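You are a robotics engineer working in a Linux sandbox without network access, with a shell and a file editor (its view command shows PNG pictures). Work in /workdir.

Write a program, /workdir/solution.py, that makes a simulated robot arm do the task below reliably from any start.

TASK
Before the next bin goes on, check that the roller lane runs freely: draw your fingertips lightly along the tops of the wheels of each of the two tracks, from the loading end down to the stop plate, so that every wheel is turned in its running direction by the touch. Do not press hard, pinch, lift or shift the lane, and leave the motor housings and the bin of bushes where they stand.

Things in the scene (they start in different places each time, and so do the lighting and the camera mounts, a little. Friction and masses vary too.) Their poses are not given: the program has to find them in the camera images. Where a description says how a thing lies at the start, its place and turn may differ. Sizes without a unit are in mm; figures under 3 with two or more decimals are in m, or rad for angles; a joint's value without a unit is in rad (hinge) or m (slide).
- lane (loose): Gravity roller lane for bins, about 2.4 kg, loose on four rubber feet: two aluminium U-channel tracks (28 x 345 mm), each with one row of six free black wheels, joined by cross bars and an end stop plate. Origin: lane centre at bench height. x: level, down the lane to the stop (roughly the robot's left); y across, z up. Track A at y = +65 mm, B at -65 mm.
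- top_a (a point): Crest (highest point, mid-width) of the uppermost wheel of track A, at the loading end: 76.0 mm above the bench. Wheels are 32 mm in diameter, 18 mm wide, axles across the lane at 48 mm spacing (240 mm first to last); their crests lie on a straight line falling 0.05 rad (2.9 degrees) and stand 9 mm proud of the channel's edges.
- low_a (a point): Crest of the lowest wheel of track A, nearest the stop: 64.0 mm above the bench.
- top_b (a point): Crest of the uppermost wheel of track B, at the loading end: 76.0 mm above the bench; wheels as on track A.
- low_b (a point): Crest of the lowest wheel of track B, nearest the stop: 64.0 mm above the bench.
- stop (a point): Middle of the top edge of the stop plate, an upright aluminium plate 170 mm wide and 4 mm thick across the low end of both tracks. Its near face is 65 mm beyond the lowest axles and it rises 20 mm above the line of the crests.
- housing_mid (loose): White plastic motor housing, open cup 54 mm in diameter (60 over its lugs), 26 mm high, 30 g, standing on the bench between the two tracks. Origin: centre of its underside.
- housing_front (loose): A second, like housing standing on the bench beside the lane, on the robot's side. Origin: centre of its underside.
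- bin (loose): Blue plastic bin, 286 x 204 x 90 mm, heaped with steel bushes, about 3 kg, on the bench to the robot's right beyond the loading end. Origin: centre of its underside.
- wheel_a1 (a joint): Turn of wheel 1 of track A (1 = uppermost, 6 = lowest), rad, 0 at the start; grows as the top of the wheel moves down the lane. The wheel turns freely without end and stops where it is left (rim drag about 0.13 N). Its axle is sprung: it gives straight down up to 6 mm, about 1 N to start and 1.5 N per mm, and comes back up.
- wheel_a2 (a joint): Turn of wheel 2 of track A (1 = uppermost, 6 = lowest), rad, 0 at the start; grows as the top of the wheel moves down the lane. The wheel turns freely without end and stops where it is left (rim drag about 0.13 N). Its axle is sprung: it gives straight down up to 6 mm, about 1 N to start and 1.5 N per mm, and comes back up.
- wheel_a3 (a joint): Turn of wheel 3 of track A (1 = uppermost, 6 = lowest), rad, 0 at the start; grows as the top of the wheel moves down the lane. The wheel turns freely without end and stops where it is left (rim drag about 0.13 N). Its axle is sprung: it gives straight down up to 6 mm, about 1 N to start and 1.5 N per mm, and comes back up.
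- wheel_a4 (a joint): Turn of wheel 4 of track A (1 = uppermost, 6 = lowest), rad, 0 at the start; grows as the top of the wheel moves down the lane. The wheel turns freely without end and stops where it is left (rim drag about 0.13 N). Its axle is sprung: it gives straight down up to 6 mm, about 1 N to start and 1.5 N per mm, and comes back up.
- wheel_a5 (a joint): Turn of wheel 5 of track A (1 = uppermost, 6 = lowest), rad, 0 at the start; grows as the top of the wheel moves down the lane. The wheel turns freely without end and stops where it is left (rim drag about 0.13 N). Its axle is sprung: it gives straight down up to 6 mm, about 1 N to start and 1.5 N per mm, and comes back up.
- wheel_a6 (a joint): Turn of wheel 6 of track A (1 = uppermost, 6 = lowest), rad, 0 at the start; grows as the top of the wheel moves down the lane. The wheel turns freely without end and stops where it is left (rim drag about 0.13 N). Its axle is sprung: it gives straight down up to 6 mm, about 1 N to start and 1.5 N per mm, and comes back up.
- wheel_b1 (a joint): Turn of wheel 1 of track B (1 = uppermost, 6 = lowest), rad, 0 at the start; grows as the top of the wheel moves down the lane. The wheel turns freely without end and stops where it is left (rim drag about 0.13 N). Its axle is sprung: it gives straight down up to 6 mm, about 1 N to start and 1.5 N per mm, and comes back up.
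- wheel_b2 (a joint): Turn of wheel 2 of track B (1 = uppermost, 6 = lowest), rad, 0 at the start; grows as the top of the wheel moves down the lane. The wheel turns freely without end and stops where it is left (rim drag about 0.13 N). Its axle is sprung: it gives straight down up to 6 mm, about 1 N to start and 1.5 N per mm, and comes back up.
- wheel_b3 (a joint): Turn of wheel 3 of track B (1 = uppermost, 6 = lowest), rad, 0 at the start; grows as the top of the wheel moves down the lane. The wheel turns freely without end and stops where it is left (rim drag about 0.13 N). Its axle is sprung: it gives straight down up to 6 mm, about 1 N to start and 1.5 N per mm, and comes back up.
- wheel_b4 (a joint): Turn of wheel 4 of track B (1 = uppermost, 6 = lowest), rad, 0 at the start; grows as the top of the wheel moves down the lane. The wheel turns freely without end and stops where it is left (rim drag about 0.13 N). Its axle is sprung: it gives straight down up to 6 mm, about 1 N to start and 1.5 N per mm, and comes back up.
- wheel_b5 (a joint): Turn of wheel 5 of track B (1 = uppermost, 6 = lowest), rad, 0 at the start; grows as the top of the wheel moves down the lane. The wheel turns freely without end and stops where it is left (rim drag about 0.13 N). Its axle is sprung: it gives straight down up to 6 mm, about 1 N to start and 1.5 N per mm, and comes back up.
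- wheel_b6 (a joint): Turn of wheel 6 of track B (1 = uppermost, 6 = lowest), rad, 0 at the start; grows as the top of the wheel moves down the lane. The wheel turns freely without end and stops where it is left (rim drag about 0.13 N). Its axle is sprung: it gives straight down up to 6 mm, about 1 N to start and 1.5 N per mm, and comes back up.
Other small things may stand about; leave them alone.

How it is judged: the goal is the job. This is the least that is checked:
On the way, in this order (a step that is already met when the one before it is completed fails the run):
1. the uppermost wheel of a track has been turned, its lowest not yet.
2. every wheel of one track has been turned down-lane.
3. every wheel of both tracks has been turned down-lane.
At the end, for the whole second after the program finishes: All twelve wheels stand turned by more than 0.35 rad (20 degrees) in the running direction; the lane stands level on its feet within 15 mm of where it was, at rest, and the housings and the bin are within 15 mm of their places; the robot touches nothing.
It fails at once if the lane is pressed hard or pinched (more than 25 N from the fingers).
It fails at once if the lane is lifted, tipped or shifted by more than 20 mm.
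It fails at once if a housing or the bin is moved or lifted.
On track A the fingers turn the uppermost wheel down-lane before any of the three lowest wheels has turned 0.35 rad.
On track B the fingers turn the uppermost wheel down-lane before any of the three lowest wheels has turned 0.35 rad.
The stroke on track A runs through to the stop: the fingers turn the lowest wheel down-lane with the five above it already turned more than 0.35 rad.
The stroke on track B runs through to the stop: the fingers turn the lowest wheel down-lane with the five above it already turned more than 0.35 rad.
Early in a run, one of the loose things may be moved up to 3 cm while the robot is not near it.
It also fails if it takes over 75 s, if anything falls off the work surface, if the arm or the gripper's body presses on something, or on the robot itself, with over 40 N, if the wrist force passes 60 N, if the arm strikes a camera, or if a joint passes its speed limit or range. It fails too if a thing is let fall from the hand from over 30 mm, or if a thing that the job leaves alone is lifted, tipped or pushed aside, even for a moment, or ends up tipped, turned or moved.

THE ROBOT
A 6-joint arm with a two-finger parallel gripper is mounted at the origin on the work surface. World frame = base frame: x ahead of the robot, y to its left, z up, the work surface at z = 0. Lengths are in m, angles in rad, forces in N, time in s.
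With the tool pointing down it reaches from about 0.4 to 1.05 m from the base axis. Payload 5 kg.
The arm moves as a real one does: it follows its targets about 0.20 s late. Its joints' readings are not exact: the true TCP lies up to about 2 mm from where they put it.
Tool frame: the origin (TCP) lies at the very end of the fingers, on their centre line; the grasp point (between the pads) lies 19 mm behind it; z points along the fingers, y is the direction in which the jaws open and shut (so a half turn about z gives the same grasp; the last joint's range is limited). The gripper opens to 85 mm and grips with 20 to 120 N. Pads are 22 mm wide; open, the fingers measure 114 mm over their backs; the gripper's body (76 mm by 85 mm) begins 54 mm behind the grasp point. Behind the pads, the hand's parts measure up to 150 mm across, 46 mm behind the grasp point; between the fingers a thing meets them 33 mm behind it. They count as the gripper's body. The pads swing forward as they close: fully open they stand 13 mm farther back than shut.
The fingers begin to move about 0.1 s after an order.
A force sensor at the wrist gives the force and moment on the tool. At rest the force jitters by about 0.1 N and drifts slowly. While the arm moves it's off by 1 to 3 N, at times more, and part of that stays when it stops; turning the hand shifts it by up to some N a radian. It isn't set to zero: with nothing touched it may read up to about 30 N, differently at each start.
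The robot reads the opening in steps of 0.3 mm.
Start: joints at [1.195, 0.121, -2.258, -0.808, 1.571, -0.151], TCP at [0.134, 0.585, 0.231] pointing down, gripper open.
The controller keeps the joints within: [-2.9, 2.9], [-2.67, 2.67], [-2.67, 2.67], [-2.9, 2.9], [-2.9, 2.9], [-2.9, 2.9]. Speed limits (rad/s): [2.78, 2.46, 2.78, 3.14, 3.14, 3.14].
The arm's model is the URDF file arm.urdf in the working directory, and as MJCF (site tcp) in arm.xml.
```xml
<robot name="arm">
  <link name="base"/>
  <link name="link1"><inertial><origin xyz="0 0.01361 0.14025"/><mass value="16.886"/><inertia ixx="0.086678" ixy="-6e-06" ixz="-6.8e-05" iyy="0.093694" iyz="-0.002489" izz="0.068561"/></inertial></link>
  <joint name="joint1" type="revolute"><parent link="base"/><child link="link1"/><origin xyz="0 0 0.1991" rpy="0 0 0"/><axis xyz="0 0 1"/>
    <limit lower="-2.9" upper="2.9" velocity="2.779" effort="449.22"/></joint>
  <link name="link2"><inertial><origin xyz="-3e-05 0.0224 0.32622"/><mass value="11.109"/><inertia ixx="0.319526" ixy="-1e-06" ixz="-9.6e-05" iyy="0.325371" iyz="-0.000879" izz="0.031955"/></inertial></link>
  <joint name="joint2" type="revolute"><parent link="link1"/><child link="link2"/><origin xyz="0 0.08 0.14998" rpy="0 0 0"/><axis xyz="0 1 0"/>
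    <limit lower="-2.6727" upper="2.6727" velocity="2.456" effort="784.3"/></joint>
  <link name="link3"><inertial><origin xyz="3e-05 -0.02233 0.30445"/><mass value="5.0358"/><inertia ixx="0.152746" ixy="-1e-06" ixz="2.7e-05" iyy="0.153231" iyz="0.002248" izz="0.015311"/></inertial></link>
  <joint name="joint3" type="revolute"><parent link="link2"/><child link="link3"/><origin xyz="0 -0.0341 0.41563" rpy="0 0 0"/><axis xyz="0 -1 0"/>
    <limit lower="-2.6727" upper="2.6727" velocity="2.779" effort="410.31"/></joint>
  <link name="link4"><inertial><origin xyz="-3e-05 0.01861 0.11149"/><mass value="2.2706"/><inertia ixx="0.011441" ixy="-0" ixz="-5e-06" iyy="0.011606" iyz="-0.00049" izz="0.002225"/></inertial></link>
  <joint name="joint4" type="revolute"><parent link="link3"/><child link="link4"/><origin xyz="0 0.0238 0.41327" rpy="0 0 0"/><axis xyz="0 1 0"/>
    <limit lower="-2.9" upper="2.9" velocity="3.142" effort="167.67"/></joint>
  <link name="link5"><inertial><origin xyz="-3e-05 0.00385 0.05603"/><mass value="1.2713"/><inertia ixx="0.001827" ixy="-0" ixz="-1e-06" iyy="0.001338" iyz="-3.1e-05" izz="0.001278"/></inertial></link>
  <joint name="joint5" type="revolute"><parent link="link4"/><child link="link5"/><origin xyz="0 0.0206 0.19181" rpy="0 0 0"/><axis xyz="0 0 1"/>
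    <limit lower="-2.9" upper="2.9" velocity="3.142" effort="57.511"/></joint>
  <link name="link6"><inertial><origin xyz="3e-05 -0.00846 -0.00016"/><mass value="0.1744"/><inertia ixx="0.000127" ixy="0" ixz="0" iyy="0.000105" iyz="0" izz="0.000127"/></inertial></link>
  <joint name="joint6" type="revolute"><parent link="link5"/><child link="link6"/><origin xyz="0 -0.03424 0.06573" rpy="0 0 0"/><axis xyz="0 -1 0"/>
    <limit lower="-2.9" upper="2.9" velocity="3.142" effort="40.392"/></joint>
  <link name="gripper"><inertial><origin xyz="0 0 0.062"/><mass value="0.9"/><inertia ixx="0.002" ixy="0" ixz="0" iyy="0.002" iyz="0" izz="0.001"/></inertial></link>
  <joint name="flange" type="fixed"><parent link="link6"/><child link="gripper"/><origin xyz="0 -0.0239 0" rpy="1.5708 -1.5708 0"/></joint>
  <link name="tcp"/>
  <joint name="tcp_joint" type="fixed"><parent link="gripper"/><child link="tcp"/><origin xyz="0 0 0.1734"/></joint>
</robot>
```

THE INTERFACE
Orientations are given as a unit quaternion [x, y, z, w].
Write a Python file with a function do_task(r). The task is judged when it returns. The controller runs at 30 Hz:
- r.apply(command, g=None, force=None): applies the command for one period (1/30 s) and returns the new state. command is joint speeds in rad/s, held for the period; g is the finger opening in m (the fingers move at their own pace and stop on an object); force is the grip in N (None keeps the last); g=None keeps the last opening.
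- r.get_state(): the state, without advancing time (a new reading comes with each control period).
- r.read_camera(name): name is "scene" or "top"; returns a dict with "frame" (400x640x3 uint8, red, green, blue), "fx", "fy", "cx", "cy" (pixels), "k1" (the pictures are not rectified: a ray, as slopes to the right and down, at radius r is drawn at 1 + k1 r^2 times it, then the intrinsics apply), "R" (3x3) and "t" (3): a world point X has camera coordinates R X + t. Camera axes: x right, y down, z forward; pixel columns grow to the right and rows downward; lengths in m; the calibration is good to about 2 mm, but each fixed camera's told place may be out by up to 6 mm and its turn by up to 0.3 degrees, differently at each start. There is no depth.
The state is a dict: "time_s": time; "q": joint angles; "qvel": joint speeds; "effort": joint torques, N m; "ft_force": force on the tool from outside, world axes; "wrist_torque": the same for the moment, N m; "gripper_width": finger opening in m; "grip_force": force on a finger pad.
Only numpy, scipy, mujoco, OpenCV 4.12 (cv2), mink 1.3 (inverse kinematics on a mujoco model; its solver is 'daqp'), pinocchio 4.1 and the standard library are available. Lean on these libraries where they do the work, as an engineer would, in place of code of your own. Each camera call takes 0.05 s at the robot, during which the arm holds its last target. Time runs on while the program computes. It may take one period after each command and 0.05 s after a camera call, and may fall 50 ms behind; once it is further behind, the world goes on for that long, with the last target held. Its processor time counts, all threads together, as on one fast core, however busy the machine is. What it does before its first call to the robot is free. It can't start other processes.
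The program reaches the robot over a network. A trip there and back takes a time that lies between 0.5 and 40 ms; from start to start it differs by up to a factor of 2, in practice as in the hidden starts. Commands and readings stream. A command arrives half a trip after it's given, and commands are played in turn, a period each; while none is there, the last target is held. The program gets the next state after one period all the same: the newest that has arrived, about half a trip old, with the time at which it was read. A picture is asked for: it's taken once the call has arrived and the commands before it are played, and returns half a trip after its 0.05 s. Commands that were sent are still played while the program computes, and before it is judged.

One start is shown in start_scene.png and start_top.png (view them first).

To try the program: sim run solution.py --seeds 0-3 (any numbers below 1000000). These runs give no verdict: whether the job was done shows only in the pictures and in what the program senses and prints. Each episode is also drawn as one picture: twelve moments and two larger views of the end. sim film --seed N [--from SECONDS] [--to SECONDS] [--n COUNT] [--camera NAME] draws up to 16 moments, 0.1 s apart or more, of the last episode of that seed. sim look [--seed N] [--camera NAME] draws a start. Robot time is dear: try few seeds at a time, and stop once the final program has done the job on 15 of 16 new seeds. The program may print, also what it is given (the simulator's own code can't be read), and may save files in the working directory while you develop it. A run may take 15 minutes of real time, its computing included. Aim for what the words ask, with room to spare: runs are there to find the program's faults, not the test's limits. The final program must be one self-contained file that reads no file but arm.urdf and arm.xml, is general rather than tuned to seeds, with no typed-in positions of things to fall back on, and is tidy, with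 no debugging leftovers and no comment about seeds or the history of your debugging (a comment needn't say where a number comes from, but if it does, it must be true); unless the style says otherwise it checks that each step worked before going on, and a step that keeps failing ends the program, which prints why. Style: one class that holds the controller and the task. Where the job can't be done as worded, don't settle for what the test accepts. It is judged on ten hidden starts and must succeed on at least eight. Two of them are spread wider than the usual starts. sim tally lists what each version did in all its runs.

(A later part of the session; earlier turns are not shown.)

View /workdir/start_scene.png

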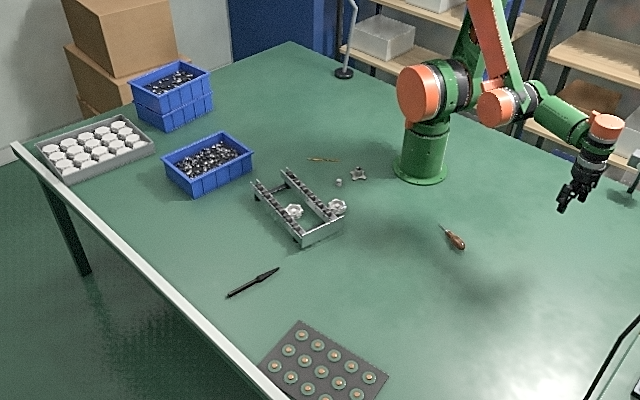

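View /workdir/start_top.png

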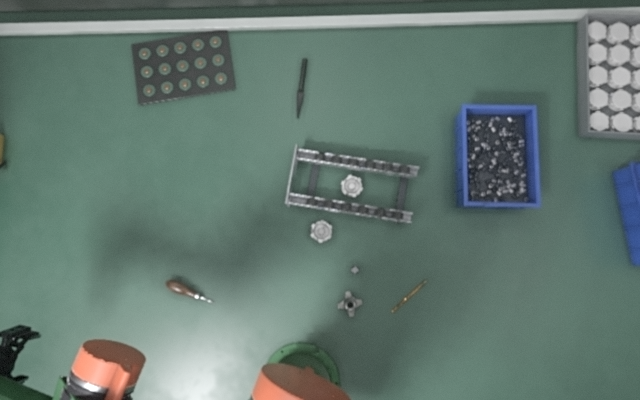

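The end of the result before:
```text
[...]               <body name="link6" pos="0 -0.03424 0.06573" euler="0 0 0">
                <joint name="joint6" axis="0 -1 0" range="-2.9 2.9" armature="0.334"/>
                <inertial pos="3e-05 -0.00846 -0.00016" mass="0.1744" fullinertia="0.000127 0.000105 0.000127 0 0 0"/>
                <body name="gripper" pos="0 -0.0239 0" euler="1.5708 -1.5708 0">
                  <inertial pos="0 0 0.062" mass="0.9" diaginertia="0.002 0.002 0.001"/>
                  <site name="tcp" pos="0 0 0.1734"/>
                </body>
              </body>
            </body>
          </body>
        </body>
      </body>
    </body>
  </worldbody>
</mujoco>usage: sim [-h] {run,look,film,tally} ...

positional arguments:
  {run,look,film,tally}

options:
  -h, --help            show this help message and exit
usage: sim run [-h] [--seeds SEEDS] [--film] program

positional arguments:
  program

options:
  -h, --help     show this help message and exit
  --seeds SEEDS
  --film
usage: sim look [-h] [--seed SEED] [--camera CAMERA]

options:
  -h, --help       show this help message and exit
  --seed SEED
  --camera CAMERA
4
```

```bash
cd /workdir; mkdir -p data; cat > cap.py <<'E'
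import pickle, os, numpy as np, hashlib
def do_task(r):
    d={n:[r.read_camera(n) for _ in range(3)] for n in ("top","scene")}
    d['s']=r.get_state()
    h=hashlib.md5(np.asarray(d['top'][0]['t']).tobytes()).hexdigest()[:6]
    pickle.dump(d,open(f'/workdir/data/cap_{h}.pkl','wb'))
    print(h,d['s'])
    for n in ("top","scene"):
        c=d[n][0]; print(n,{k:v for k,v in c.items() if k not in('frame','R')}, -np.array(c['R']).T@np.array(c['t']))
E
time sim run cap.py --seeds 0-5; ls data pics
```

```text
seed 0: ran (1.61 s)
  peaks (forces smoothed over 0.04 s; joint_speed as a share of its limit): {'wrist_N': 0.02, 'joint_speed': 0.0}
  printed:
    114206 {'time_s': 0.3083, 'q': array([ 1.19493266,  0.12129683, -2.25805878, -0.80825452,  1.57077822,
           -0.15107239]), 'qvel': array([ 0.00064887,  0.00189045, -0.00102154, -0.00102583,  0.00087345,
            0.00153429]), 'effort': array([-3.08558343e-03, -4.07591798e+01,  3.96368375e+01, -9.94837935e+00,
           -2.94137564e-04,  4.52933228e-03]), 'ft_force': array([ 2.2547717 ,  4.12239547, -6.9728345 ]), 'wrist_torque': array([ 0.10147997, -0.1294018 , -0.04393174]), 'grip_force': 0.0, 'gripper_width': 0.085428}
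    top {'fx': 420.5584271578104, 'fy': 420.5584271578104, 'cx': 320.3134616618565, 'cy': 202.99600577466637, 'k1': 0.009304963502346513, 't': array([-0.08934948,  0.51318384,  1.13989154])} [ 0.33442754 -0.08959401  1.20450191]
    scene {'fx': 514.3666473010472, 'fy': 514.3666473010472, 'cx': 316.95101769935366, 'cy': 208.3692613611746, 'k1': 0.052637470351885825, 't': array([ 0.38423671, -0.15355592,  2.08187915])} [1.48563973 0.8276783  1.27014224]
seed 1: ran (1.61 s)
  peaks (forces smoothed over 0.04 s; joint_speed as a share of its limit): {'wrist_N': 0.02, 'joint_speed': 0.0}
  printed:
    85bdc2 {'time_s': 0.3083, 'q': array([ 1.19489497,  0.12130968, -2.2580952 , -0.80829069,  1.57081852,
           -0.15107888]), 'qvel': array([ 0.00103154,  0.00067507, -0.00138859,  0.00086121, -0.00095082,
            0.00067784]), 'effort': array([ 2.64659475e-04, -4.07595444e+01,  3.96324032e+01, -9.94729197e+00,
            3.68749905e-03, -2.53920292e-03]), 'ft_force': array([ 0.60978343, -3.95276452, -1.82113786]), 'wrist_torque': array([-0.04845082,  0.01948299, -0.03756831]), 'grip_force': 0.0, 'gripper_width': 0.085428}
    top {'fx': 420.5584271578104, 'fy': 420.5584271578104, 'cx': 320.3134616618565, 'cy': 202.99600577466637, 'k1': 0.009304963502346513, 't': array([-0.06781364,  0.5101249 ,  1.15924892])} [ 0.31692152 -0.07902146  1.2255613 ]
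    scene {'fx': 514.3666473010472, 'fy': 514.3666473010472, 'cx': 316.95101769935366, 'cy': 208.3692613611746, 'k1': 0.052637470351885825, 't': array([ 0.37851879, -0.16958832,  2.05200162])} [1.48843315 0.80626454 1.23176767]
seed 2: ran (1.61 s)
  peaks (forces smoothed over 0.04 s; joint_speed as a share of its limit): {'wrist_N': 0.02, 'joint_speed': 0.0}
  printed:
    1f66d3 {'time_s': 0.3083, 'q': array([ 1.19490672,  0.12126623, -2.25811962, -0.80829764,  1.57078411,
           -0.15110513]), 'qvel': array([-8.48388202e-04,  5.37625669e-06, -1.73533272e-04,  1.28041380e-03,
            3.89362091e-04, -1.45932754e-03]), 'effort': array([-4.86088887e-04, -4.07502407e+01,  3.96335484e+01, -9.96023102e+00,
            5.70601382e-03,  4.54012275e-03]), 'ft_force': array([-0.14754205, -1.43835643, -6.06603439]), 'wrist_torque': array([ 0.04505989,  0.08978096, -0.03299854]), 'grip_force': 0.0, 'gripper_width': 0.085428}
    top {'fx': 420.5584271578104, 'fy': 420.5584271578104, 'cx': 320.3134616618565, 'cy': 202.99600577466637, 'k1': 0.009304963502346513, 't': array([-0.10021271,  0.51373574,  1.16307447])} [ 0.32835091 -0.06206615  1.23087071]
    scene {'fx': 514.3666473010472, 'fy': 514.3666473010472, 'cx': 316.95101769935366, 'cy': 208.3692613611746, 'k1': 0.052637470351885825, 't': array([ 0.40535198, -0.1731507 ,  2.08402785])} [1.50494805 0.83383522 1.25591149]
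seed 3: ran (1.61 s)
  peaks (forces smoothed over 0.04 s; joint_speed as a share of its limit): {'wrist_N': 0.02, 'joint_speed': 0.0}
  printed:
    bd71f8 {'time_s': 0.3083, 'q': array([ 1.19490011,  0.12127063, -2.25808616, -0.80827083,  1.57077872,
           -0.15108959]), 'qvel': array([-1.17251063e-05,  2.12369852e-03, -9.64643433e-04,  5.60325162e-04,
           -9.11201375e-04,  1.98740033e-03]), 'effort': array([-1.13031337e-03, -4.07555083e+01,  3.96336986e+01, -9.94945211e+00,
            1.13249234e-02,  3.19701071e-03]), 'ft_force': array([2.01765085, 0.12107844, 0.32135284]), 'wrist_torque': array([ 0.00497561, -0.00994977, -0.01390318]), 'grip_force': 0.0, 'gripper_width': 0.085428}
    top {'fx': 420.5584271578104, 'fy': 420.5584271578104, 'cx': 320.3134616618565, 'cy': 202.99600577466637, 'k1': 0.009304963502346513, 't': array([-0.07781163,  0.49121272,  1.18012723])} [ 0.34138063 -0.0788644   1.23178104]
    scene {'fx': 514.3666473010472, 'fy': 514.3666473010472, 'cx': 316.95101769935366, 'cy': 208.3692613611746, 'k1': 0.052637470351885825, 't': array([ 0.4102697 , -0.16512844,  2.07779488])} [1.50417188 0.81839449 1.25718638]
seed 4: ran (1.61 s)
  peaks (forces smoothed over 0.04 s; joint_speed as a share of its limit): {'wrist_N': 0.02, 'joint_speed': 0.0}
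  printed:
    80b1cb {'time_s': 0.3083, 'q': array([ 1.19487999,  0.12128853, -2.25808378, -0.80826268,  1.57076631,
           -0.15106844]), 'qvel': array([ 2.74459888e-05, -1.14655606e-03, -2.78563594e-04,  1.68357544e-04,
           -3.78642674e-04,  8.36673437e-04]), 'effort': array([-1.98038247e-03, -4.07587335e+01,  3.96279691e+01, -9.94937407e+00,
            9.65503913e-04,  4.39316181e-03]), 'ft_force': array([-4.99887813, -0.52273373, -1.537236  ]), 'wrist_torque': array([ 0.00042835,  0.16142136, -0.03692918]), 'grip_force': 0.0, 'gripper_width': 0.085428}
    top {'fx': 420.5584271578104, 'fy': 420.5584271578104, 'cx': 320.3134616618565, 'cy': 202.99600577466637, 'k1': 0.009304963502346513, 't': array([-0.07887741,  0.51175332,  1.16267023])} [ 0.31797759 -0.09212436  1.22895017]
    scene {'fx': 514.3666473010472, 'fy': 514.3666473010472, 'cx': 316.95101769935366, 'cy': 208.3692613611746, 'k1': 0.052637470351885825, 't': array([ 0.36665495, -0.15358235,  2.09482143])} [1.50174322 0.84347737 1.25682673]
seed 5: ran (1.61 s)
  peaks (forces smoothed over 0.04 s; joint_speed as a share of its limit): {'wrist_N': 0.02, 'joint_speed': 0.0}
  printed:
    56e1d0 {'time_s': 0.3083, 'q': array([ 1.19489665,  0.12126423, -2.25807958, -0.80830648,  1.57081975,
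           -0.15111279]), 'qvel': array([ 0.00220913, -0.00110339,  0.00076011, -0.0012469 ,  0.00081103,
            0.00116942]), 'effort': array([ 3.04375992e-03, -4.07609166e+01,  3.96302132e+01, -9.95190846e+00,
           -6.40046298e-04,  4.68181360e-03]), 'ft_force': array([ 0.86626639, -4.91067137, -0.98525594]), 'wrist_torque': array([-0.29852792, -0.08763774,  0.1945062 ]), 'grip_force': 0.0, 'gripper_width': 0.085428}
    top {'fx': 420.5584271578104, 'fy': 420.5584271578104, 'cx': 320.3134616618565, 'cy': 202.99600577466637, 'k1': 0.009304963502346513, 't': array([-0.08231217,  0.50300891,  1.15400971])} [ 0.32687481 -0.06717836  1.21662303]
    scene {'fx': 514.3666473010472, 'fy': 514.3666473010472, 'cx': 316.95101769935366, 'cy': 208.3692613611746, 'k1': 0.052637470351885825, 't': array([ 0.41921513, -0.13700942,  2.06737483])} [1.49197139 0.81547346 1.25601592]
6 run
data:
cap_114206.pkl
cap_1f66d3.pkl
cap_56e1d0.pkl
cap_80b1cb.pkl
cap_85bdc2.pkl
cap_bd71f8.pkl

pics:

real	0m14.289s
user	0m0.015s
sys	0m0.011s
```

```bash
cd /workdir; cat > v.py <<'E'
import pickle,glob,numpy as np,cv2
def proj(c,X):
    p=X@np.array(c['R']).T+c['t']; s=p[...,:2]/p[...,2:]
    s=s*(1+c['k1']*(s**2).sum(-1,keepdims=True))
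    return s*[c['fx'],c['fy']]+[c['cx'],c['cy']]
if __name__=='__main__':
  for n in('top','scene'):
    ims=[]
    for f in sorted(glob.glob('data/cap*.pkl')):
        d=pickle.load(open(f,'rb')); c=d[n][0]
        im=np.mean([k['frame'] for k in d[n]],0).astype(np.uint8)
        print(np.std(d[n][0]['frame'].astype(float)-d[n][1]['frame']))
        x,y=np.meshgrid(np.arange(.85,.35,-.001),np.arange(.2,-.45,-.001),indexing='ij')
        uv=proj(c,np.stack([x,y,0*x+.065],-1)).astype(np.float32)
        ims.append(cv2.remap(im,uv,None,cv2.INTER_CUBIC))
    cv2.imwrite(f'o_{n}.png',np.vstack([np.hstack(ims[:3]),np.hstack(ims[3:6])])[...,::-1])
E
python3 v.py
```

View /workdir/o_top.png

View /workdir/o_scene.png

```text
2.234882579109825
2.2555008521542925
2.288349851155893
2.237840896540253
2.1755328620172985
2.2816306642168653
4.408763933284114
4.4723709799080575
4.846674271271068
4.930551926125227
4.484291040369536
4.16681417503198
```

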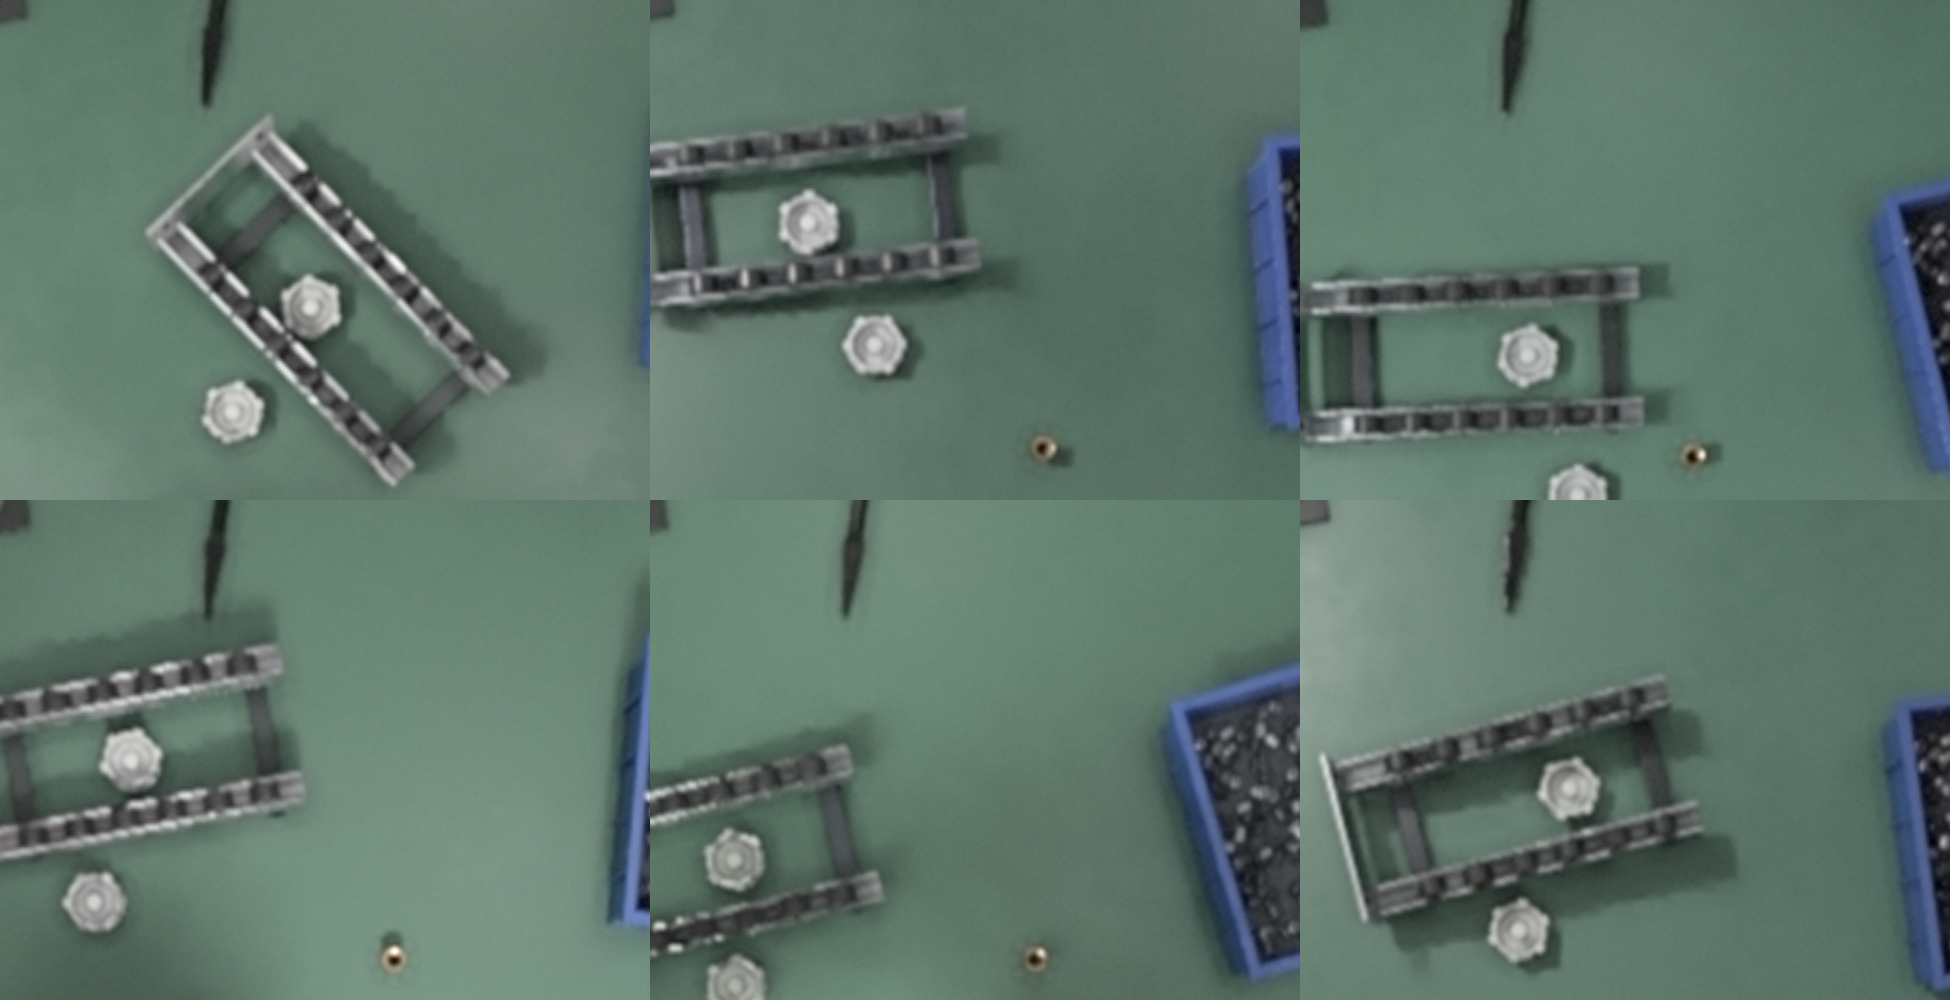

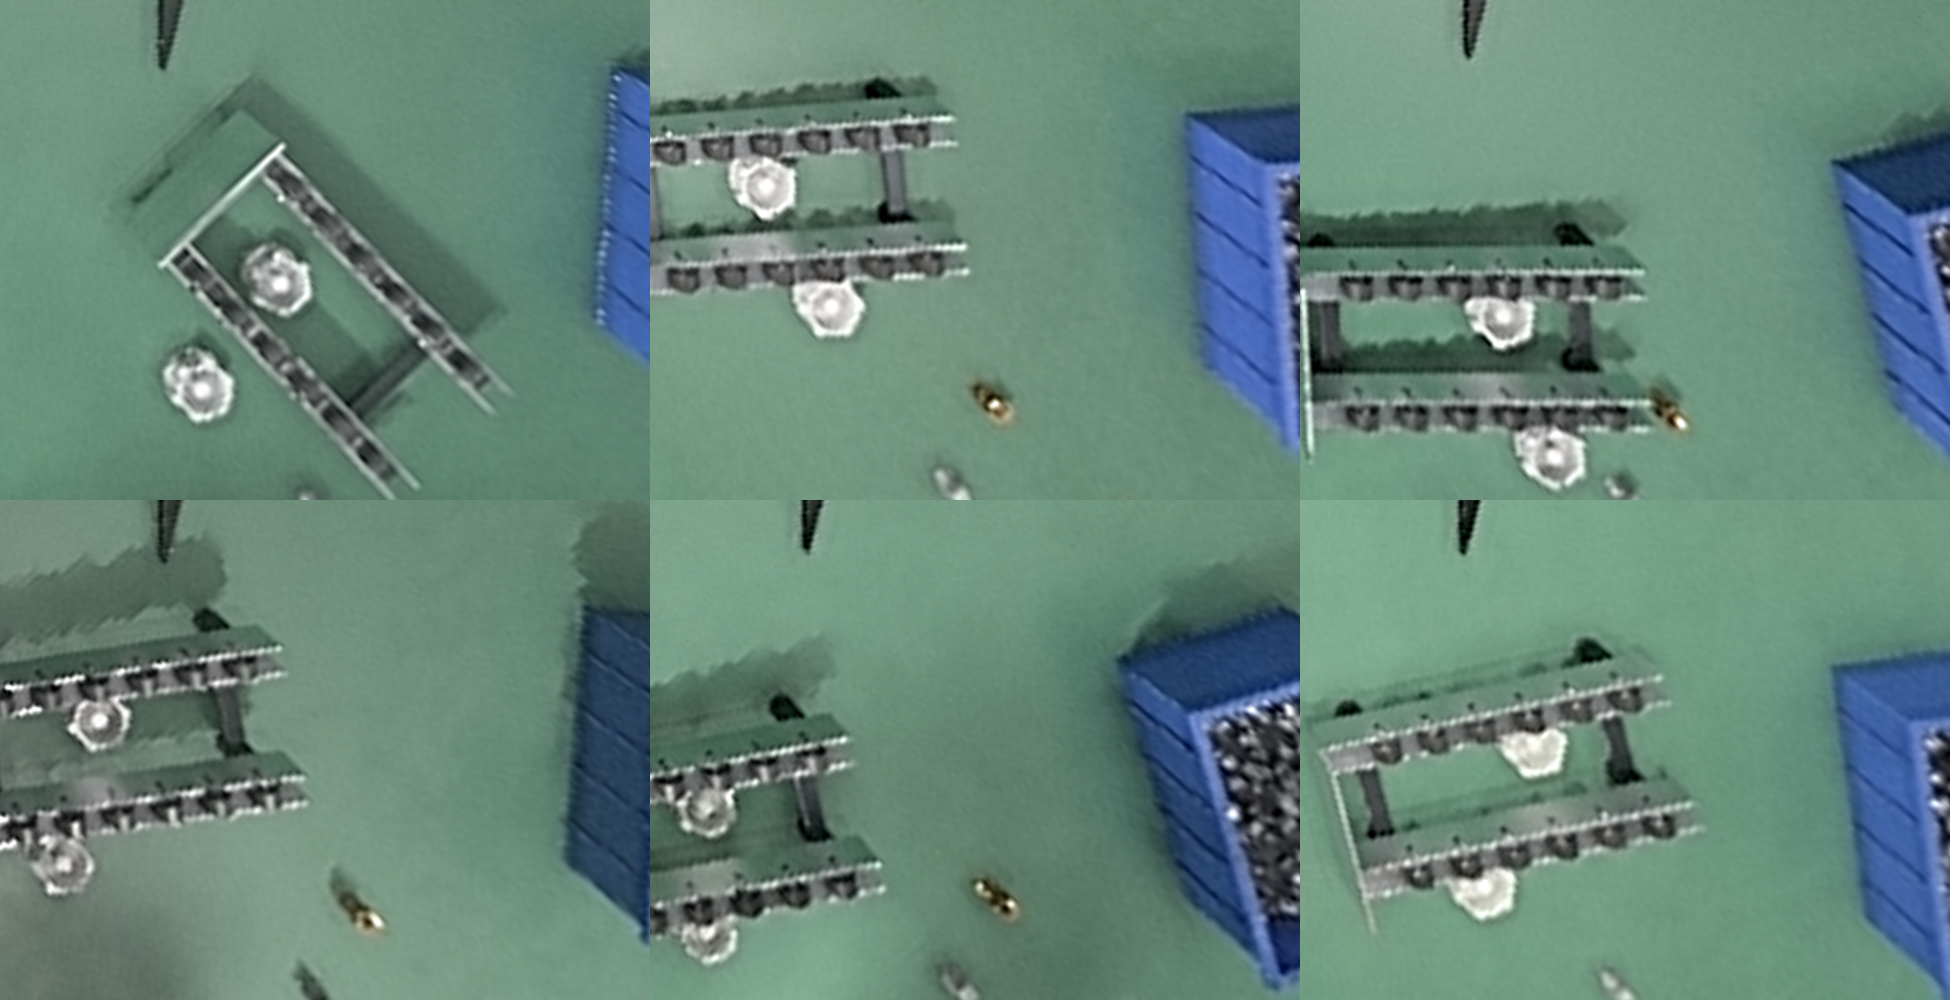

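```bash
cd /workdir; cat > solution.py <<'E'
"""Check that a roller lane runs freely by stroking both rows of wheels with the shut fingertips.

The lane is found by fitting its drawing to both cameras. On each track the height of the
uppermost wheel is found by touch, the fingertips are drawn down the line of the crests, and
the wrist force must show all six wheels giving way and rolling under them.

Lane coordinates: u runs level down the lane from the uppermost axles, v across it from its
centre line, h upward from the sloping line of the crests. A lane pose is (x, y, yaw) of the
middle of the twelve wheels.
"""
import cv2
import mujoco
import numpy as np
from scipy.ndimage import map_coordinates
from scipy.optimize import minimize
from scipy.spatial.transform import Rotation

DT = 1 / 30

# The lane (m).
PITCH = 0.048
WHEELS_U = PITCH * np.arange(6)
TRACKS_V = {"A": 0.065, "B": -0.065}
TOP_CREST_Z = 0.076
SLOPE = 0.05
TRACK_START_U = -0.040
TRACK_HALF_WIDTH = 0.014
EDGE_H = -0.009
STOP_U = 0.305
STOP_H = 0.020
STOP_HALF_WIDTH = 0.085


class LaneCheck:
    # ------------------------------------------------------------------ vision

    @staticmethod
    def to_world(pose, points):
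        """World positions of points (u, v, h) on a lane at the given pose."""
        u, v, h = np.moveaxis(np.asarray(points, float), -1, 0)
        along, c, s = u - WHEELS_U.mean(), np.cos(pose[2]), np.sin(pose[2])
        return np.stack([pose[0] + c * along - s * v, pose[1] + s * along + c * v,
                         TOP_CREST_Z - SLOPE * u + h], -1)

    @staticmethod
    def project(view, points):
        ray = points @ np.asarray(view["R"]).T + view["t"]
        slopes = ray[..., :2] / ray[..., 2:]
        slopes = slopes * (1 + view["k1"] * (slopes ** 2).sum(-1, keepdims=True))
        return slopes * [view["fx"], view["fy"]] + [view["cx"], view["cy"]]

    def look(self, camera):
        """A camera's calibration, with maps of brightness and of greyness against the green bench."""
        shots = [self.r.read_camera(camera) for _ in range(3)]
        rgb = np.mean([shot["frame"] for shot in shots], 0).astype(np.float32)
        rgb = cv2.GaussianBlur(rgb, (0, 0), 0.6)
        level = rgb.mean(-1) + 20
        return dict(shots[0], bright=np.log(level), grey=-np.minimum(np.ptp(rgb, axis=-1) / level, 0.3))

    @staticmethod
    def lane_contrasts():
        """The lane's looks, as (map, weight, points where it is high, points where it is low)."""
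        def grid(u, v, h):
            return np.stack(np.meshgrid(u, v, h), -1).reshape(-1, 3)

        def beside_tracks(*offsets):
            return [v + side * d for v in TRACKS_V.values() for d in offsets for side in (-1, 1)]

        length = np.arange(TRACK_START_U + 0.004, STOP_U - 0.02, 0.004)
        width = np.arange(-STOP_HALF_WIDTH + 0.003, STOP_HALF_WIDTH, 0.004)
        wheels = np.add.outer(WHEELS_U, [-0.008, -0.004, 0, 0.004, 0.008]).ravel()
        gaps = np.add.outer(WHEELS_U, [-0.027, -0.024, -0.021, 0.021, 0.024, 0.027]).ravel()
        edge, plate, middle = TRACK_HALF_WIDTH - 0.001, STOP_U + 0.002, beside_tracks(0.002, 0.005)
        return [
            ("grey", 3.0, grid(length, beside_tracks(0.003, 0.009), EDGE_H),
             grid(length, beside_tracks(0.019, 0.025), EDGE_H)),
            ("bright", 1.0, grid(length, beside_tracks(edge), EDGE_H),
             grid(length, beside_tracks(edge - 0.007, edge + 0.007), EDGE_H)),
            ("bright", 0.7, grid(gaps, middle, -0.006), grid(wheels, middle, -0.006)),
            ("bright", 0.5, grid(plate, width, STOP_H), grid([plate - 0.007, plate + 0.007], width, STOP_H)),
            ("grey", 1.0, grid(TRACK_START_U + np.array([0.004, 0.010]), middle, EDGE_H),
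             grid(TRACK_START_U - np.array([0.004, 0.010]), middle, EDGE_H)),
        ]

    def match(self, view, pose, parts=False):
        """How much the view looks like a lane at this pose."""
        def mean_at(name, points):
            pixels = self.project(view, self.to_world(pose, points))
            return map_coordinates(view[name], pixels.T[::-1], order=1, mode="nearest").mean()

        t = [weight * (mean_at(name, high) - mean_at(name, low)) for name, weight, high, low in self.contrasts]
        return t if parts else sum(t)

    def search(self, view):
        """Rough lane pose: slide its outline over a plan of the bench within the arm's reach."""
        cell = 0.004
        x, y = np.meshgrid(np.arange(0.1, 1.25, cell), np.arange(-0.8, 0.8, cell), indexing="ij")
        z = np.full_like(x, TOP_CREST_Z - SLOPE * WHEELS_U.mean() + EDGE_H)
        pixels = self.project(view, np.stack([x, y, z], -1)).astype(np.float32)
        plan = cv2.remap(view["grey"], pixels, None, cv2.INTER_LINEAR, borderMode=cv2.BORDER_REPLICATE)
        plan -= cv2.GaussianBlur(plan, (0, 0), 5)
        half = 58
        dx, dy = cell * np.mgrid[-half:half + 1, -half:half + 1]
        found = []
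        for yaw in np.radians(np.arange(0, 180, 2)):
            u = dx * np.cos(yaw) + dy * np.sin(yaw) + WHEELS_U.mean()
            v = np.abs(dy * np.cos(yaw) - dx * np.sin(yaw))
            tracks = (np.abs(v - TRACKS_V["A"]) < TRACK_HALF_WIDTH) & (u > TRACK_START_U) & (u < STOP_U)
            plate = (np.abs(u - STOP_U - 0.002) < cell) & (v < STOP_HALF_WIDTH)
            scores = cv2.matchTemplate(plan, (tracks | plate).astype(np.float32), cv2.TM_CCORR)
            i, j = np.unravel_index(scores.argmax(), scores.shape)
            found.append((scores[i, j], x[i + half, 0], y[0, j + half], yaw))
        return np.array(max(found)[1:])

    def refine(self, view, guess, reach):
        """The best lane pose within about `reach` of the guess, and how well it matches."""
        shifts = np.arange(-reach, reach + 1e-6, 0.004)
        start = max((guess + [a, b, 0] for a in shifts for b in shifts), key=lambda p: self.match(view, p))
        simplex = start + np.vstack([np.zeros(3), np.diag([0.002, 0.002, 0.015])])
        fit = minimize(lambda p: -self.match(view, p), start, method="Nelder-Mead",
                       options={"initial_simplex": simplex, "xatol": 1e-4, "fatol": 1e-4})
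        return fit.x, -fit.fun
E
cat > tv.py <<'E'
import pickle,glob,time,sys,numpy as np,cv2
from solution import *
np.set_printoptions(precision=3,suppress=True,linewidth=150)
class R:
    def __init__(s,d): s.d=d; s.i=0
    def read_camera(s,n): s.i+=1; return s.d[n][s.i%3]
ims=[]
for f in sorted(glob.glob('data/cap*.pkl')):
    L=LaneCheck.__new__(LaneCheck); L.r=R(pickle.load(open(f,'rb'))); L.contrasts=L.lane_contrasts()
    t=time.process_time()
    a,b=L.look('top'),L.look('scene'); g=L.search(a); t1=time.process_time()
    pa,sa=L.refine(a,g,.012); pb,sb=L.refine(b,pa,.024)
    print(f[-10:-4],pa,'coarse',(g-pa)*1e3,'scene',(pb-pa)*1e3,round(sa,2),round(sb,2),'t %.2f %.2f'%(t1-t,time.process_time()-t1))
    try: print('     ',np.array(L.match(a,pa,1)),np.array(L.match(b,pb,1)))
    except TypeError: pass
    row=[]
    for w,p in((a,pa),(b,pb)):
        u,v=np.meshgrid(np.arange(-80,360)*.001,np.arange(-110,110)*.001)
        im=cv2.remap(w['frame'],L.project(w,L.to_world(p,np.stack([u,v,0*u-.007],-1))).astype(np.float32),None,cv2.INTER_CUBIC)
        for uu in WHEELS_U:
            for vv in(45,175): cv2.circle(im,(int(uu*1e3+80),vv),2,(255,0,0),-1)
        row.append(im)
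    ims.append(np.hstack(row))
if len(ims)%2: ims.append(0*ims[0])
cv2.imwrite('o.png',np.vstack([np.hstack(ims[i:i+2]) for i in range(0,len(ims),2)])[...,::-1])
E
python3 tv.py
```

View /workdir/o.png

```text
114206 [ 0.536 -0.14   0.763] coarse [4.336 3.871 4.571] scene [-0.989 14.031  3.27 ] 1.23 1.02 t 0.21 0.21
      [0.369 0.463 0.164 0.118 0.121] [0.383 0.306 0.252 0.009 0.067]
1f66d3 [0.644 0.038 1.674] coarse [-0.122  6.113  1.913] scene [-2.976  9.869  3.929] 0.86 1.01 t 0.18 0.21
      [ 0.324  0.213 -0.104  0.309  0.123] [0.296 0.201 0.151 0.309 0.052]
56e1d0 [0.496 0.019 1.609] coarse [-0.287  5.427 -3.229] scene [ 0.721 -3.958 10.617] 1.01 0.93 t 0.19 0.20
      [0.394 0.235 0.01  0.226 0.146] [0.33  0.18  0.125 0.251 0.046]
80b1cb [0.6   0.065 1.748] coarse [ 0.253  3.477 -2.448] scene [-0.647  1.614  8.788] 1.21 1.23 t 0.17 0.20
      [0.329 0.333 0.265 0.146 0.14 ] [0.249 0.304 0.187 0.419 0.071]
85bdc2 [0.491 0.141 1.801] coarse [-2.607  6.556 13.914] scene [13.164 -2.433 -0.421] 1.09 1.24 t 0.17 0.21
      [0.374 0.346 0.094 0.156 0.121] [0.346 0.227 0.235 0.352 0.085]
bd71f8 [ 0.557 -0.028  1.826] coarse [-1.     4.145 23.97 ] scene [ 2.586  3.94  -3.937] 1.07 0.93 t 0.18 0.24
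      [0.352 0.256 0.083 0.252 0.129] [0.294 0.155 0.258 0.12  0.101]
```

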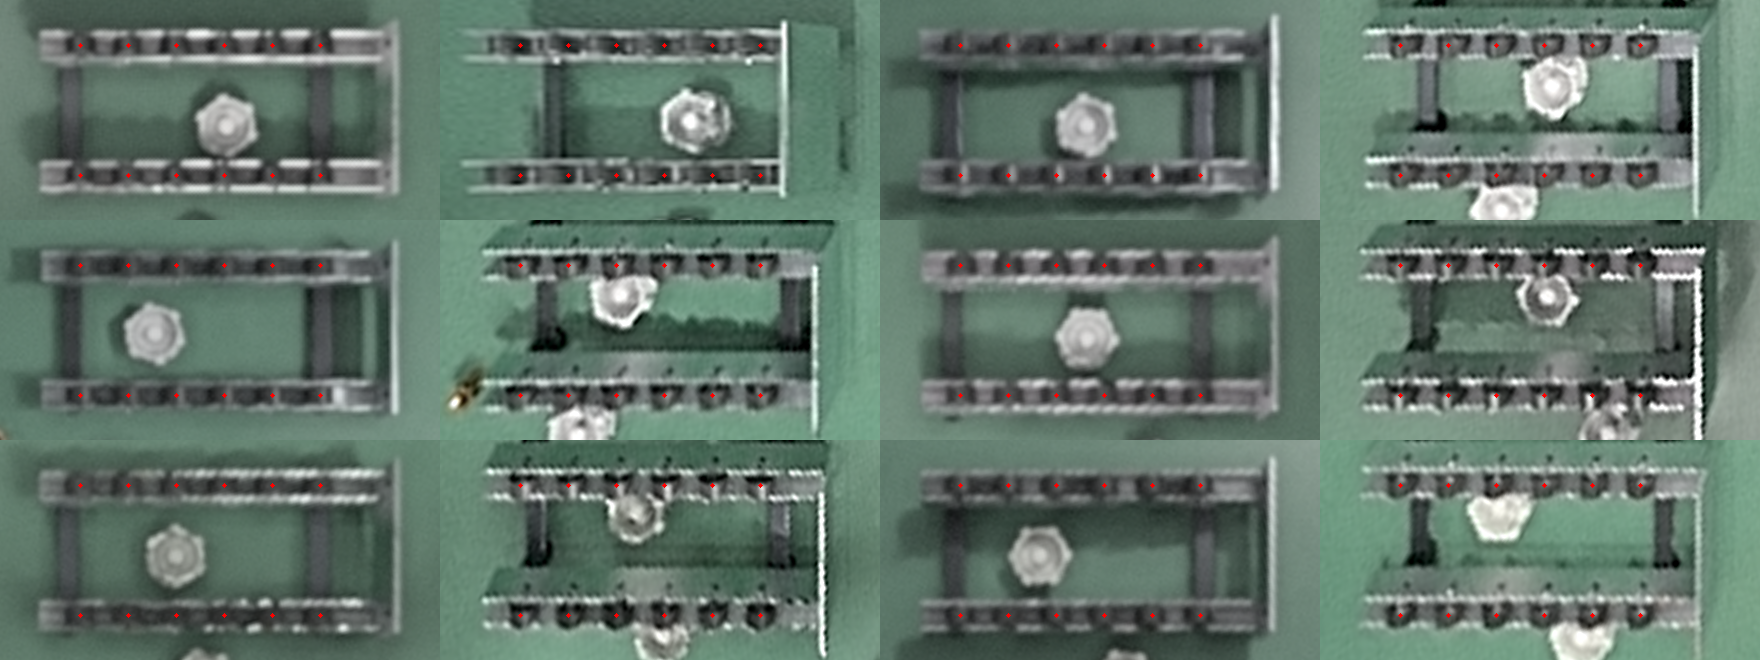

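```bash
cd /workdir; cat > k.py <<'E'
import mujoco,mink,numpy as np,time
from scipy.spatial.transform import Rotation as Ro
np.set_printoptions(precision=3,suppress=True)
m=mujoco.MjModel.from_xml_path('arm.xml'); c=mink.Configuration(m); q0=np.array([1.195,0.121,-2.258,-0.808,1.571,-0.151])
c.update(q0); print(c.get_transform_frame_to_world('tcp','site').as_matrix())
t=mink.FrameTask('tcp','site',1.,.3)
for x in(.33,.38,.43,.48,.55,.8):
  for th in(0,10,20,30):
    R=Ro.from_euler('y',180+th,degrees=True).as_matrix(); c.update(q0)
    t.set_target(mink.SE3.from_rotation_and_translation(mink.SO3.from_matrix(R),np.array([x,0,.07])))
    t0=time.process_time()
    for i in range(30): c.integrate_inplace(mink.solve_ik(c,[t],1.,'daqp',damping=1e-5),1.)
    print(x,th,c.q,np.linalg.norm(t.compute_error(c)).round(4),round((time.process_time()-t0)/30*1e3,2))
E
python3 k.py
```

```text
[[ 0.223  0.975 -0.     0.134]
 [ 0.975 -0.223 -0.     0.585]
 [-0.    -0.    -1.     0.231]
 [ 0.     0.     0.     1.   ]]
0.33 0 [ 0.012  0.246 -2.673 -1.128  1.406 -2.9  ] 0.3559 0.94
0.33 10 [-0.003  0.128 -2.673 -0.913  1.419 -2.9  ] 0.3187 0.14
0.33 20 [-0.017  0.071 -2.673 -0.774  1.427 -2.9  ] 0.2975 0.14
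0.33 30 [-0.035  0.078 -2.569 -0.532  1.431 -2.9  ] 0.3009 0.14
0.38 0 [ 0.     0.388 -2.673 -1.371  1.416 -2.9  ] 0.3103 0.14
0.38 10 [-0.013  0.232 -2.673 -1.104  1.428 -2.9  ] 0.2972 0.14
0.38 20 [-0.027  0.16  -2.594 -0.815  1.434 -2.9  ] 0.2992 0.14
0.38 30 [-0.043  0.176 -2.445 -0.505  1.436 -2.9  ] 0.3031 0.14
0.43 0 [-0.013  0.472 -2.673 -1.541  1.431 -2.9  ] 0.2948 0.14
0.43 10 [-0.024  0.301 -2.602 -1.139  1.437 -2.9  ] 0.2983 0.14
0.43 20 [-0.035  0.243 -2.469 -0.772  1.44  -2.9  ] 0.302 0.14
0.43 30 [-0.048  0.265 -2.317 -0.466  1.441 -2.9  ] 0.3041 0.14
0.48 0 [-0.023  0.488 -2.577 -1.478  1.442 -2.9  ] 0.2983 0.14
0.48 10 [-0.032  0.357 -2.476 -1.069  1.444 -2.9  ] 0.3013 0.14
0.48 20 [-0.041  0.321 -2.34  -0.722  1.446 -2.9  ] 0.3035 0.14
0.48 30 [-0.052  0.35  -2.185 -0.42   1.447 -2.9  ] 0.3043 0.14
0.55 0 [-0.034  0.528 -2.403 -1.343  1.453 -2.9  ] 0.3021 0.14
0.55 10 [-0.039  0.442 -2.295 -0.974  1.454 -2.9  ] 0.3035 0.14
0.55 20 [-0.047  0.427 -2.154 -0.643  1.454 -2.9  ] 0.3043 0.14
0.55 30 [-0.055  0.466 -1.992 -0.343  1.454 -2.9  ] 0.3036 0.14
0.8 0 [-0.048  0.806 -1.702 -0.925  1.485 -2.9  ] 0.3032 0.14
0.8 10 [-0.049  0.801 -1.56  -0.601  1.482 -2.9  ] 0.3022 0.14
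0.8 20 [-0.052  0.843 -1.373 -0.28   1.479 -2.9  ] 0.3005 0.14
0.8 30 [-0.056  0.931 -1.137  0.043  1.477 -2.9  ] 0.2975 0.14
```

```bash
cd /workdir; python3 - <<'E'
s=open('solution.py').read()
s=s.replace("import cv2\nimport mujoco","import cv2\nimport mink\nimport mujoco")
s=s.replace('''def match(self, view, pose, parts=False)''','def match(self, view, pose)').replace('''        t = [weight * (mean_at(name, high) - mean_at(name, low)) for name, weight, high, low in self.contrasts]
        return t if parts else sum(t)
''','''        return sum(weight * (mean_at(name, high) - mean_at(name, low))
                   for name, weight, high, low in self.contrasts)
''')
s=s.replace('''STOP_HALF_WIDTH = 0.085


class LaneCheck:
''','''STOP_HALF_WIDTH = 0.085
SPRING_PRELOAD = 1.0      # N
SPRING_RATE = 1500.0      # N/m

# The stroke (m, m/s, N).
HOVER_H = 0.060
PRESS_DEPTH = 0.0025      # of the 6 mm that an axle gives
RUN_IN_U = -0.035
FINGER_HALF_THICKNESS = 0.0145
PAD_HALF_WIDTH = 0.011
END_U = STOP_U - FINGER_HALF_THICKNESS - 0.008
STROKE_SPEED = 0.04
PROBE_SPEED = 0.005
TOUCH_FORCE = 2.5
FORCE_LIMIT = 12.0

ELBOW_LIMIT = 2.6         # rad
MIN_MATCH = 0.55


class LaneCheck:
    """The arm's controller and the task. A step that cannot be done raises RuntimeError."""

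    def __init__(self, r):
        self.r = r
        model = mujoco.MjModel.from_xml_path("arm.xml")
        self.arm = mink.Configuration(model)
        self.limits = [mink.ConfigurationLimit(model)]
        self.reach = mink.FrameTask("tcp", "site", position_cost=1.0, orientation_cost=0.3)
        self.contrasts = self.lane_contrasts()
        self.lane = None          # lane pose from both cameras
        self.lane_in_scene = None  # lane pose from the scene camera alone
        self.hand = None          # orientation of the tool for the present track
        self.aim = None           # (u, v, h) that the fingertips were last sent to
        self.state = r.get_state()
        self.target = np.array(self.state["q"])
        self.home = self.target.copy()

''')
s+='''
    @staticmethod
    def information(view, pose):
        """Inverse covariance, from a camera's mounting error, of the place on the bench it sees."""
        ray = np.append(pose[:2], TOP_CREST_Z) + np.asarray(view["R"]).T @ view["t"]
        spread = np.hypot(0.006, np.radians(0.3) * np.linalg.norm(ray))
        slant = ray[:2] / ray[2]
        return np.linalg.inv(np.eye(2) + np.outer(slant, slant)) / spread ** 2

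    def locate_lane(self):
        """Find the lane in both cameras, with the arm out of their way."""
        self.move_joints(self.home)
        for _ in range(3):
            # The scene camera looks first, so that lane_in_place notices any later move.
            scene, top = self.look("scene"), self.look("top")
            in_top, top_match = self.refine(top, self.search(top), 0.012)
            in_scene, scene_match = self.refine(scene, in_top, 0.024)
            if min(top_match, scene_match) > MIN_MATCH and abs(in_top[2] - in_scene[2]) < 0.04:
                a, b = self.information(top, in_top), self.information(scene, in_scene)
                place = np.linalg.solve(a + b, a @ in_top[:2] + b @ in_scene[:2])
                self.lane = np.append(place, (in_top[2] + in_scene[2]) / 2)
                self.lane_in_scene = in_scene
                return
        raise RuntimeError("the cameras do not show the lane clearly")

    def lane_in_place(self):
        """Whether the scene camera, which the arm does not block, still sees the lane where it was."""
        pose, match = self.refine(self.look("scene"), self.lane_in_scene, 0.032)
        change = pose - self.lane_in_scene
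        return match > 0.8 * MIN_MATCH and np.hypot(*change[:2]) < 0.004 and abs(change[2]) < 0.02

    # ------------------------------------------------------------------ motion

    def solve(self, point, hand, q, rounds):
        """Joint angles near q that put the fingertips at a lane point, or None if there are none."""
        self.arm.update(q)
        self.reach.set_target(mink.SE3.from_rotation_and_translation(
            mink.SO3.from_matrix(hand), self.to_world(self.lane, point)))
        for _ in range(rounds):
            step = mink.solve_ik(self.arm, [self.reach], 1.0, "daqp", damping=1e-6, limits=self.limits)
            self.arm.integrate_inplace(step / max(1.0, np.abs(step).max() / 0.2), 1.0)
            if np.linalg.norm(self.reach.compute_error(self.arm)) < 1e-5:
                return self.arm.q
        return None

    def fingertips(self):
        """(u, v, h) of the fingertips by the joint readings."""
        self.arm.update(np.asarray(self.state["q"]))
        x, y, z = self.arm.get_transform_frame_to_world("tcp", "site").translation()
        dx, dy, c, s = x - self.lane[0], y - self.lane[1], np.cos(self.lane[2]), np.sin(self.lane[2])
        u = c * dx + s * dy + WHEELS_U.mean()
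        return np.array([u, c * dy - s * dx, z - TOP_CREST_Z + SLOPE * u])

    def step(self, q):
        """Move the joint targets to q in one period, with the fingers shut."""
        self.state = self.r.apply((q - self.target) / DT, g=0.0, force=20.0)
        self.target = q

    def settle(self):
        """Let the arm catch up with its target; returns the wrist force at rest."""
        forces = []
        for _ in range(18):
            self.step(self.target)
            forces.append(self.state["ft_force"])
        return np.mean(forces[-5:], 0)

    @staticmethod
    def progress(distance, speed, ramp):
        """Share of a move done after each period: steady speed between smooth ramps of `ramp` s."""
        cruise = np.ones(int(distance / speed / DT) + 1)
        rate = np.convolve(cruise, np.hanning(round(ramp / DT) + 2)[1:-1])
        return np.cumsum(rate) / rate.sum()

    def move_joints(self, q):
        start = self.target
        for share in self.progress(np.abs(q - start).max(), 0.9, 0.8):
            self.step(start + share * (q - start))

    def glide(self, point, speed):
        """Move the fingertips straight to a lane point, yielding after each period."""
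        start, point = self.aim, np.asarray(point)
        for share in self.progress(np.linalg.norm(point - start), speed, 0.4):
            self.aim = start + share * (point - start)
            q = self.solve(self.aim, self.hand, self.target, 6)
            if q is None:
                raise RuntimeError("the stroke leaves the arm's reach")
            self.step(q)
            yield

    def move_to(self, point, speed=0.08):
        for _ in self.glide(point, speed):
            pass

    # -------------------------------------------------------------------- task

    def hover_over(self, track):
        """Bring the fingertips above a track's uppermost wheel, the pads' width across the track.

        Close to the base the elbow cannot fold enough for an upright hand, so the hand leans
        about the line of the track, as little as it must.
        """
        yaw = self.lane[2]
        middle = self.to_world(self.lane, [WHEELS_U.mean(), TRACKS_V[track], 0])
        inward = np.sign(middle[0] * np.sin(yaw) - middle[1] * np.cos(yaw))
        for lean in np.radians(np.arange(0, 37, 3)):
            hand = Rotation.from_euler("ZYX", [yaw, SLOPE, np.pi + inward * lean]).as_matrix()
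            # A leaning pad touches with its outer corner, which is brought in over the tread.
            v = TRACKS_V[track] + (inward * PAD_HALF_WIDTH / 2 if lean else 0.0)
            hover = np.array([0.0, v, HOVER_H])
            path = [[u, v, h] for u in np.linspace(STOP_U, RUN_IN_U, 5) for h in (0.0, HOVER_H)]
            q = self.target
            for point in path + [hover]:
                q = self.solve(point, hand, q, 40)
                if q is None or abs(q[2]) > ELBOW_LIMIT:
                    break
            else:
                self.move_joints(q)
                self.hand, self.aim = hand, hover
                return
        raise RuntimeError(f"track {track} is out of the arm's reach")

    def feel_crest(self):
        """Lower the fingertips onto the wheel below; returns h of first contact, or None."""
        u, v, _ = self.aim
        corner = PAD_HALF_WIDTH * abs(self.hand[2, 0])
        self.move_to([u, v, corner + 0.006])
        free = self.settle()
        for _ in self.glide([u, v, -0.006], PROBE_SPEED):
            if self.state["ft_force"][2] - free[2] > TOUCH_FORCE:
                break
        pressed, h = self.settle(), self.fingertips()[2]
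        lag = self.aim[2] - h
        self.move_to([u, v, h + 0.010], 0.03)
        load = pressed[2] - free[2]
        print("probe", load, h, lag)
        return self.aim[2] + (load - SPRING_PRELOAD) / SPRING_RATE if load > 2 else None

    def stroke(self, crest):
        v, h = self.aim[1], crest - PRESS_DEPTH
        self.move_to([RUN_IN_U, v, self.aim[2]])
        self.move_to([RUN_IN_U, v, h], 0.03)
        free = self.settle()
        for _ in self.glide([END_U - 0.012, v, h], STROKE_SPEED):
            if np.linalg.norm(self.state["ft_force"] - free) > FORCE_LIMIT:
                print("limit")
                break
        self.settle()
        self.move_to([self.aim[0], v, HOVER_H])

    def run(self):
        self.locate_lane()
        for track in TRACKS_V:
            self.hover_over(track)
            print(self.lane, self.lane_in_place(), self.hand[2])
            self.stroke(self.feel_crest())


def do_task(r):
    LaneCheck(r).run()
'''
s=s.replace('''hand = Rotation.from_euler("ZYX", [yaw, SLOPE, np.pi + inward * lean]).as_matrix()''','''hand = (Rotation.from_euler("ZYX", [yaw, SLOPE, np.pi + inward * lean])
                    * Rotation.from_euler("z", np.pi / 2)).as_matrix()''')
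open('solution.py','w').write(s)
E
cat > wrap.txt <<'E'

import pickle
_log=[]
_step=LaneCheck.step
def _s(self,q):
    _step(self,q)
    if self.aim is not None:
        st=self.state; _log.append(np.r_[st['time_s'],self.fingertips(),self.aim,st['ft_force'],st['wrist_torque'],self.lane[2],st['gripper_width']])
LaneCheck.step=_s
_ref=LaneCheck.refine
def _r(self,v,g,reach):
    o=_ref(self,v,g,reach); print('  fit',reach,np.round(o[0],4),round(o[1],2),'t',round(self.state['time_s'],1)); return o
LaneCheck.refine=_r
_do=do_task
class _R:
    def __init__(s,r): s.r=r; s.d={'top':[],'scene':[]}; s.apply=r.apply; s.get_state=r.get_state
    def read_camera(s,n): c=s.r.read_camera(n); s.d[n].append(c); return c
def do_task(r):
    import hashlib
    w=_R(r)
    try: _do(w)
    finally:
        h=hashlib.md5(np.asarray(w.d['top'][0]['t']).tobytes()).hexdigest()[:6]; print(h)
        np.save(f'/workdir/data/log_{h}.npy',np.array(_log)); pickle.dump(w.d,open(f'/workdir/data/cap_{h}.pkl','wb'))
E
cat solution.py wrap.txt > dev.py; time sim run dev.py --seeds 1-2; python3 -c "import matplotlib"
```

```text
seed 1: ran (40.4 s, 0.92 s of it while the program computed)
  peaks (forces smoothed over 0.04 s; joint_speed as a share of its limit): {'wrist_N': 4.27, 'joint_speed': 0.32}
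  printed:
      fit 0.012 [0.4906 0.1415 1.8013] 1.09 t 0.8
      fit 0.024 [0.5038 0.139  1.8005] 1.25 t 0.8
      fit 0.032 [0.5039 0.139  1.8025] 1.07 t 3.8
    [0.49468779 0.13968401 1.80091455] True [-0.20765186  0.04997917 -0.97692517]
    probe 3.6847456931849845 -0.0014349155784447668 -0.00016356679559477384
      fit 0.032 [0.504  0.1388 1.8029] 1.06 t 22.2
    [0.49468779 0.13968401 1.80091455] True [ 1.13624388e-16  4.99791693e-02 -9.98750260e-01]
    probe 3.99270920169262 -0.0029600843590211695 -0.0002899156409788299
    85bdc2
seed 2: ran (40.42 s, 0.9 s of it while the program computed)
  peaks (forces smoothed over 0.04 s; joint_speed as a share of its limit): {'wrist_N': 4.34, 'joint_speed': 0.32}
  printed:
      fit 0.012 [0.6441 0.0379 1.6737] 0.86 t 0.8
      fit 0.024 [0.6411 0.0478 1.6775] 1.01 t 0.8
      fit 0.032 [0.6413 0.0479 1.6761] 1.01 t 3.9
    [0.64239619 0.04141751 1.67558111] True [ 1.12323345e-16  4.99791693e-02 -9.98750260e-01]
    probe 3.8753585296981914 -0.0028093625264414336 -0.00027397080689189847
      fit 0.032 [0.6414 0.048  1.677 ] 0.96 t 22.0
    [0.64239619 0.04141751 1.67558111] True [ 1.12323345e-16  4.99791693e-02 -9.98750260e-01]
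    probe 3.8196701768841868 -0.003100778971604527 -0.000315887695062138
    1f66d3
seed 1 drawn, picture: /workdir/pics/film_8_1.png
seed 2 drawn, picture: /workdir/pics/film_8_2.png
2 run

real	1m42.075s
user	0m0.035s
sys	0m0.008s
Traceback (most recent call last):
  File "<string>", line 1, in <module>
    import matplotlib
ModuleNotFoundError: No module named 'matplotlib'
```

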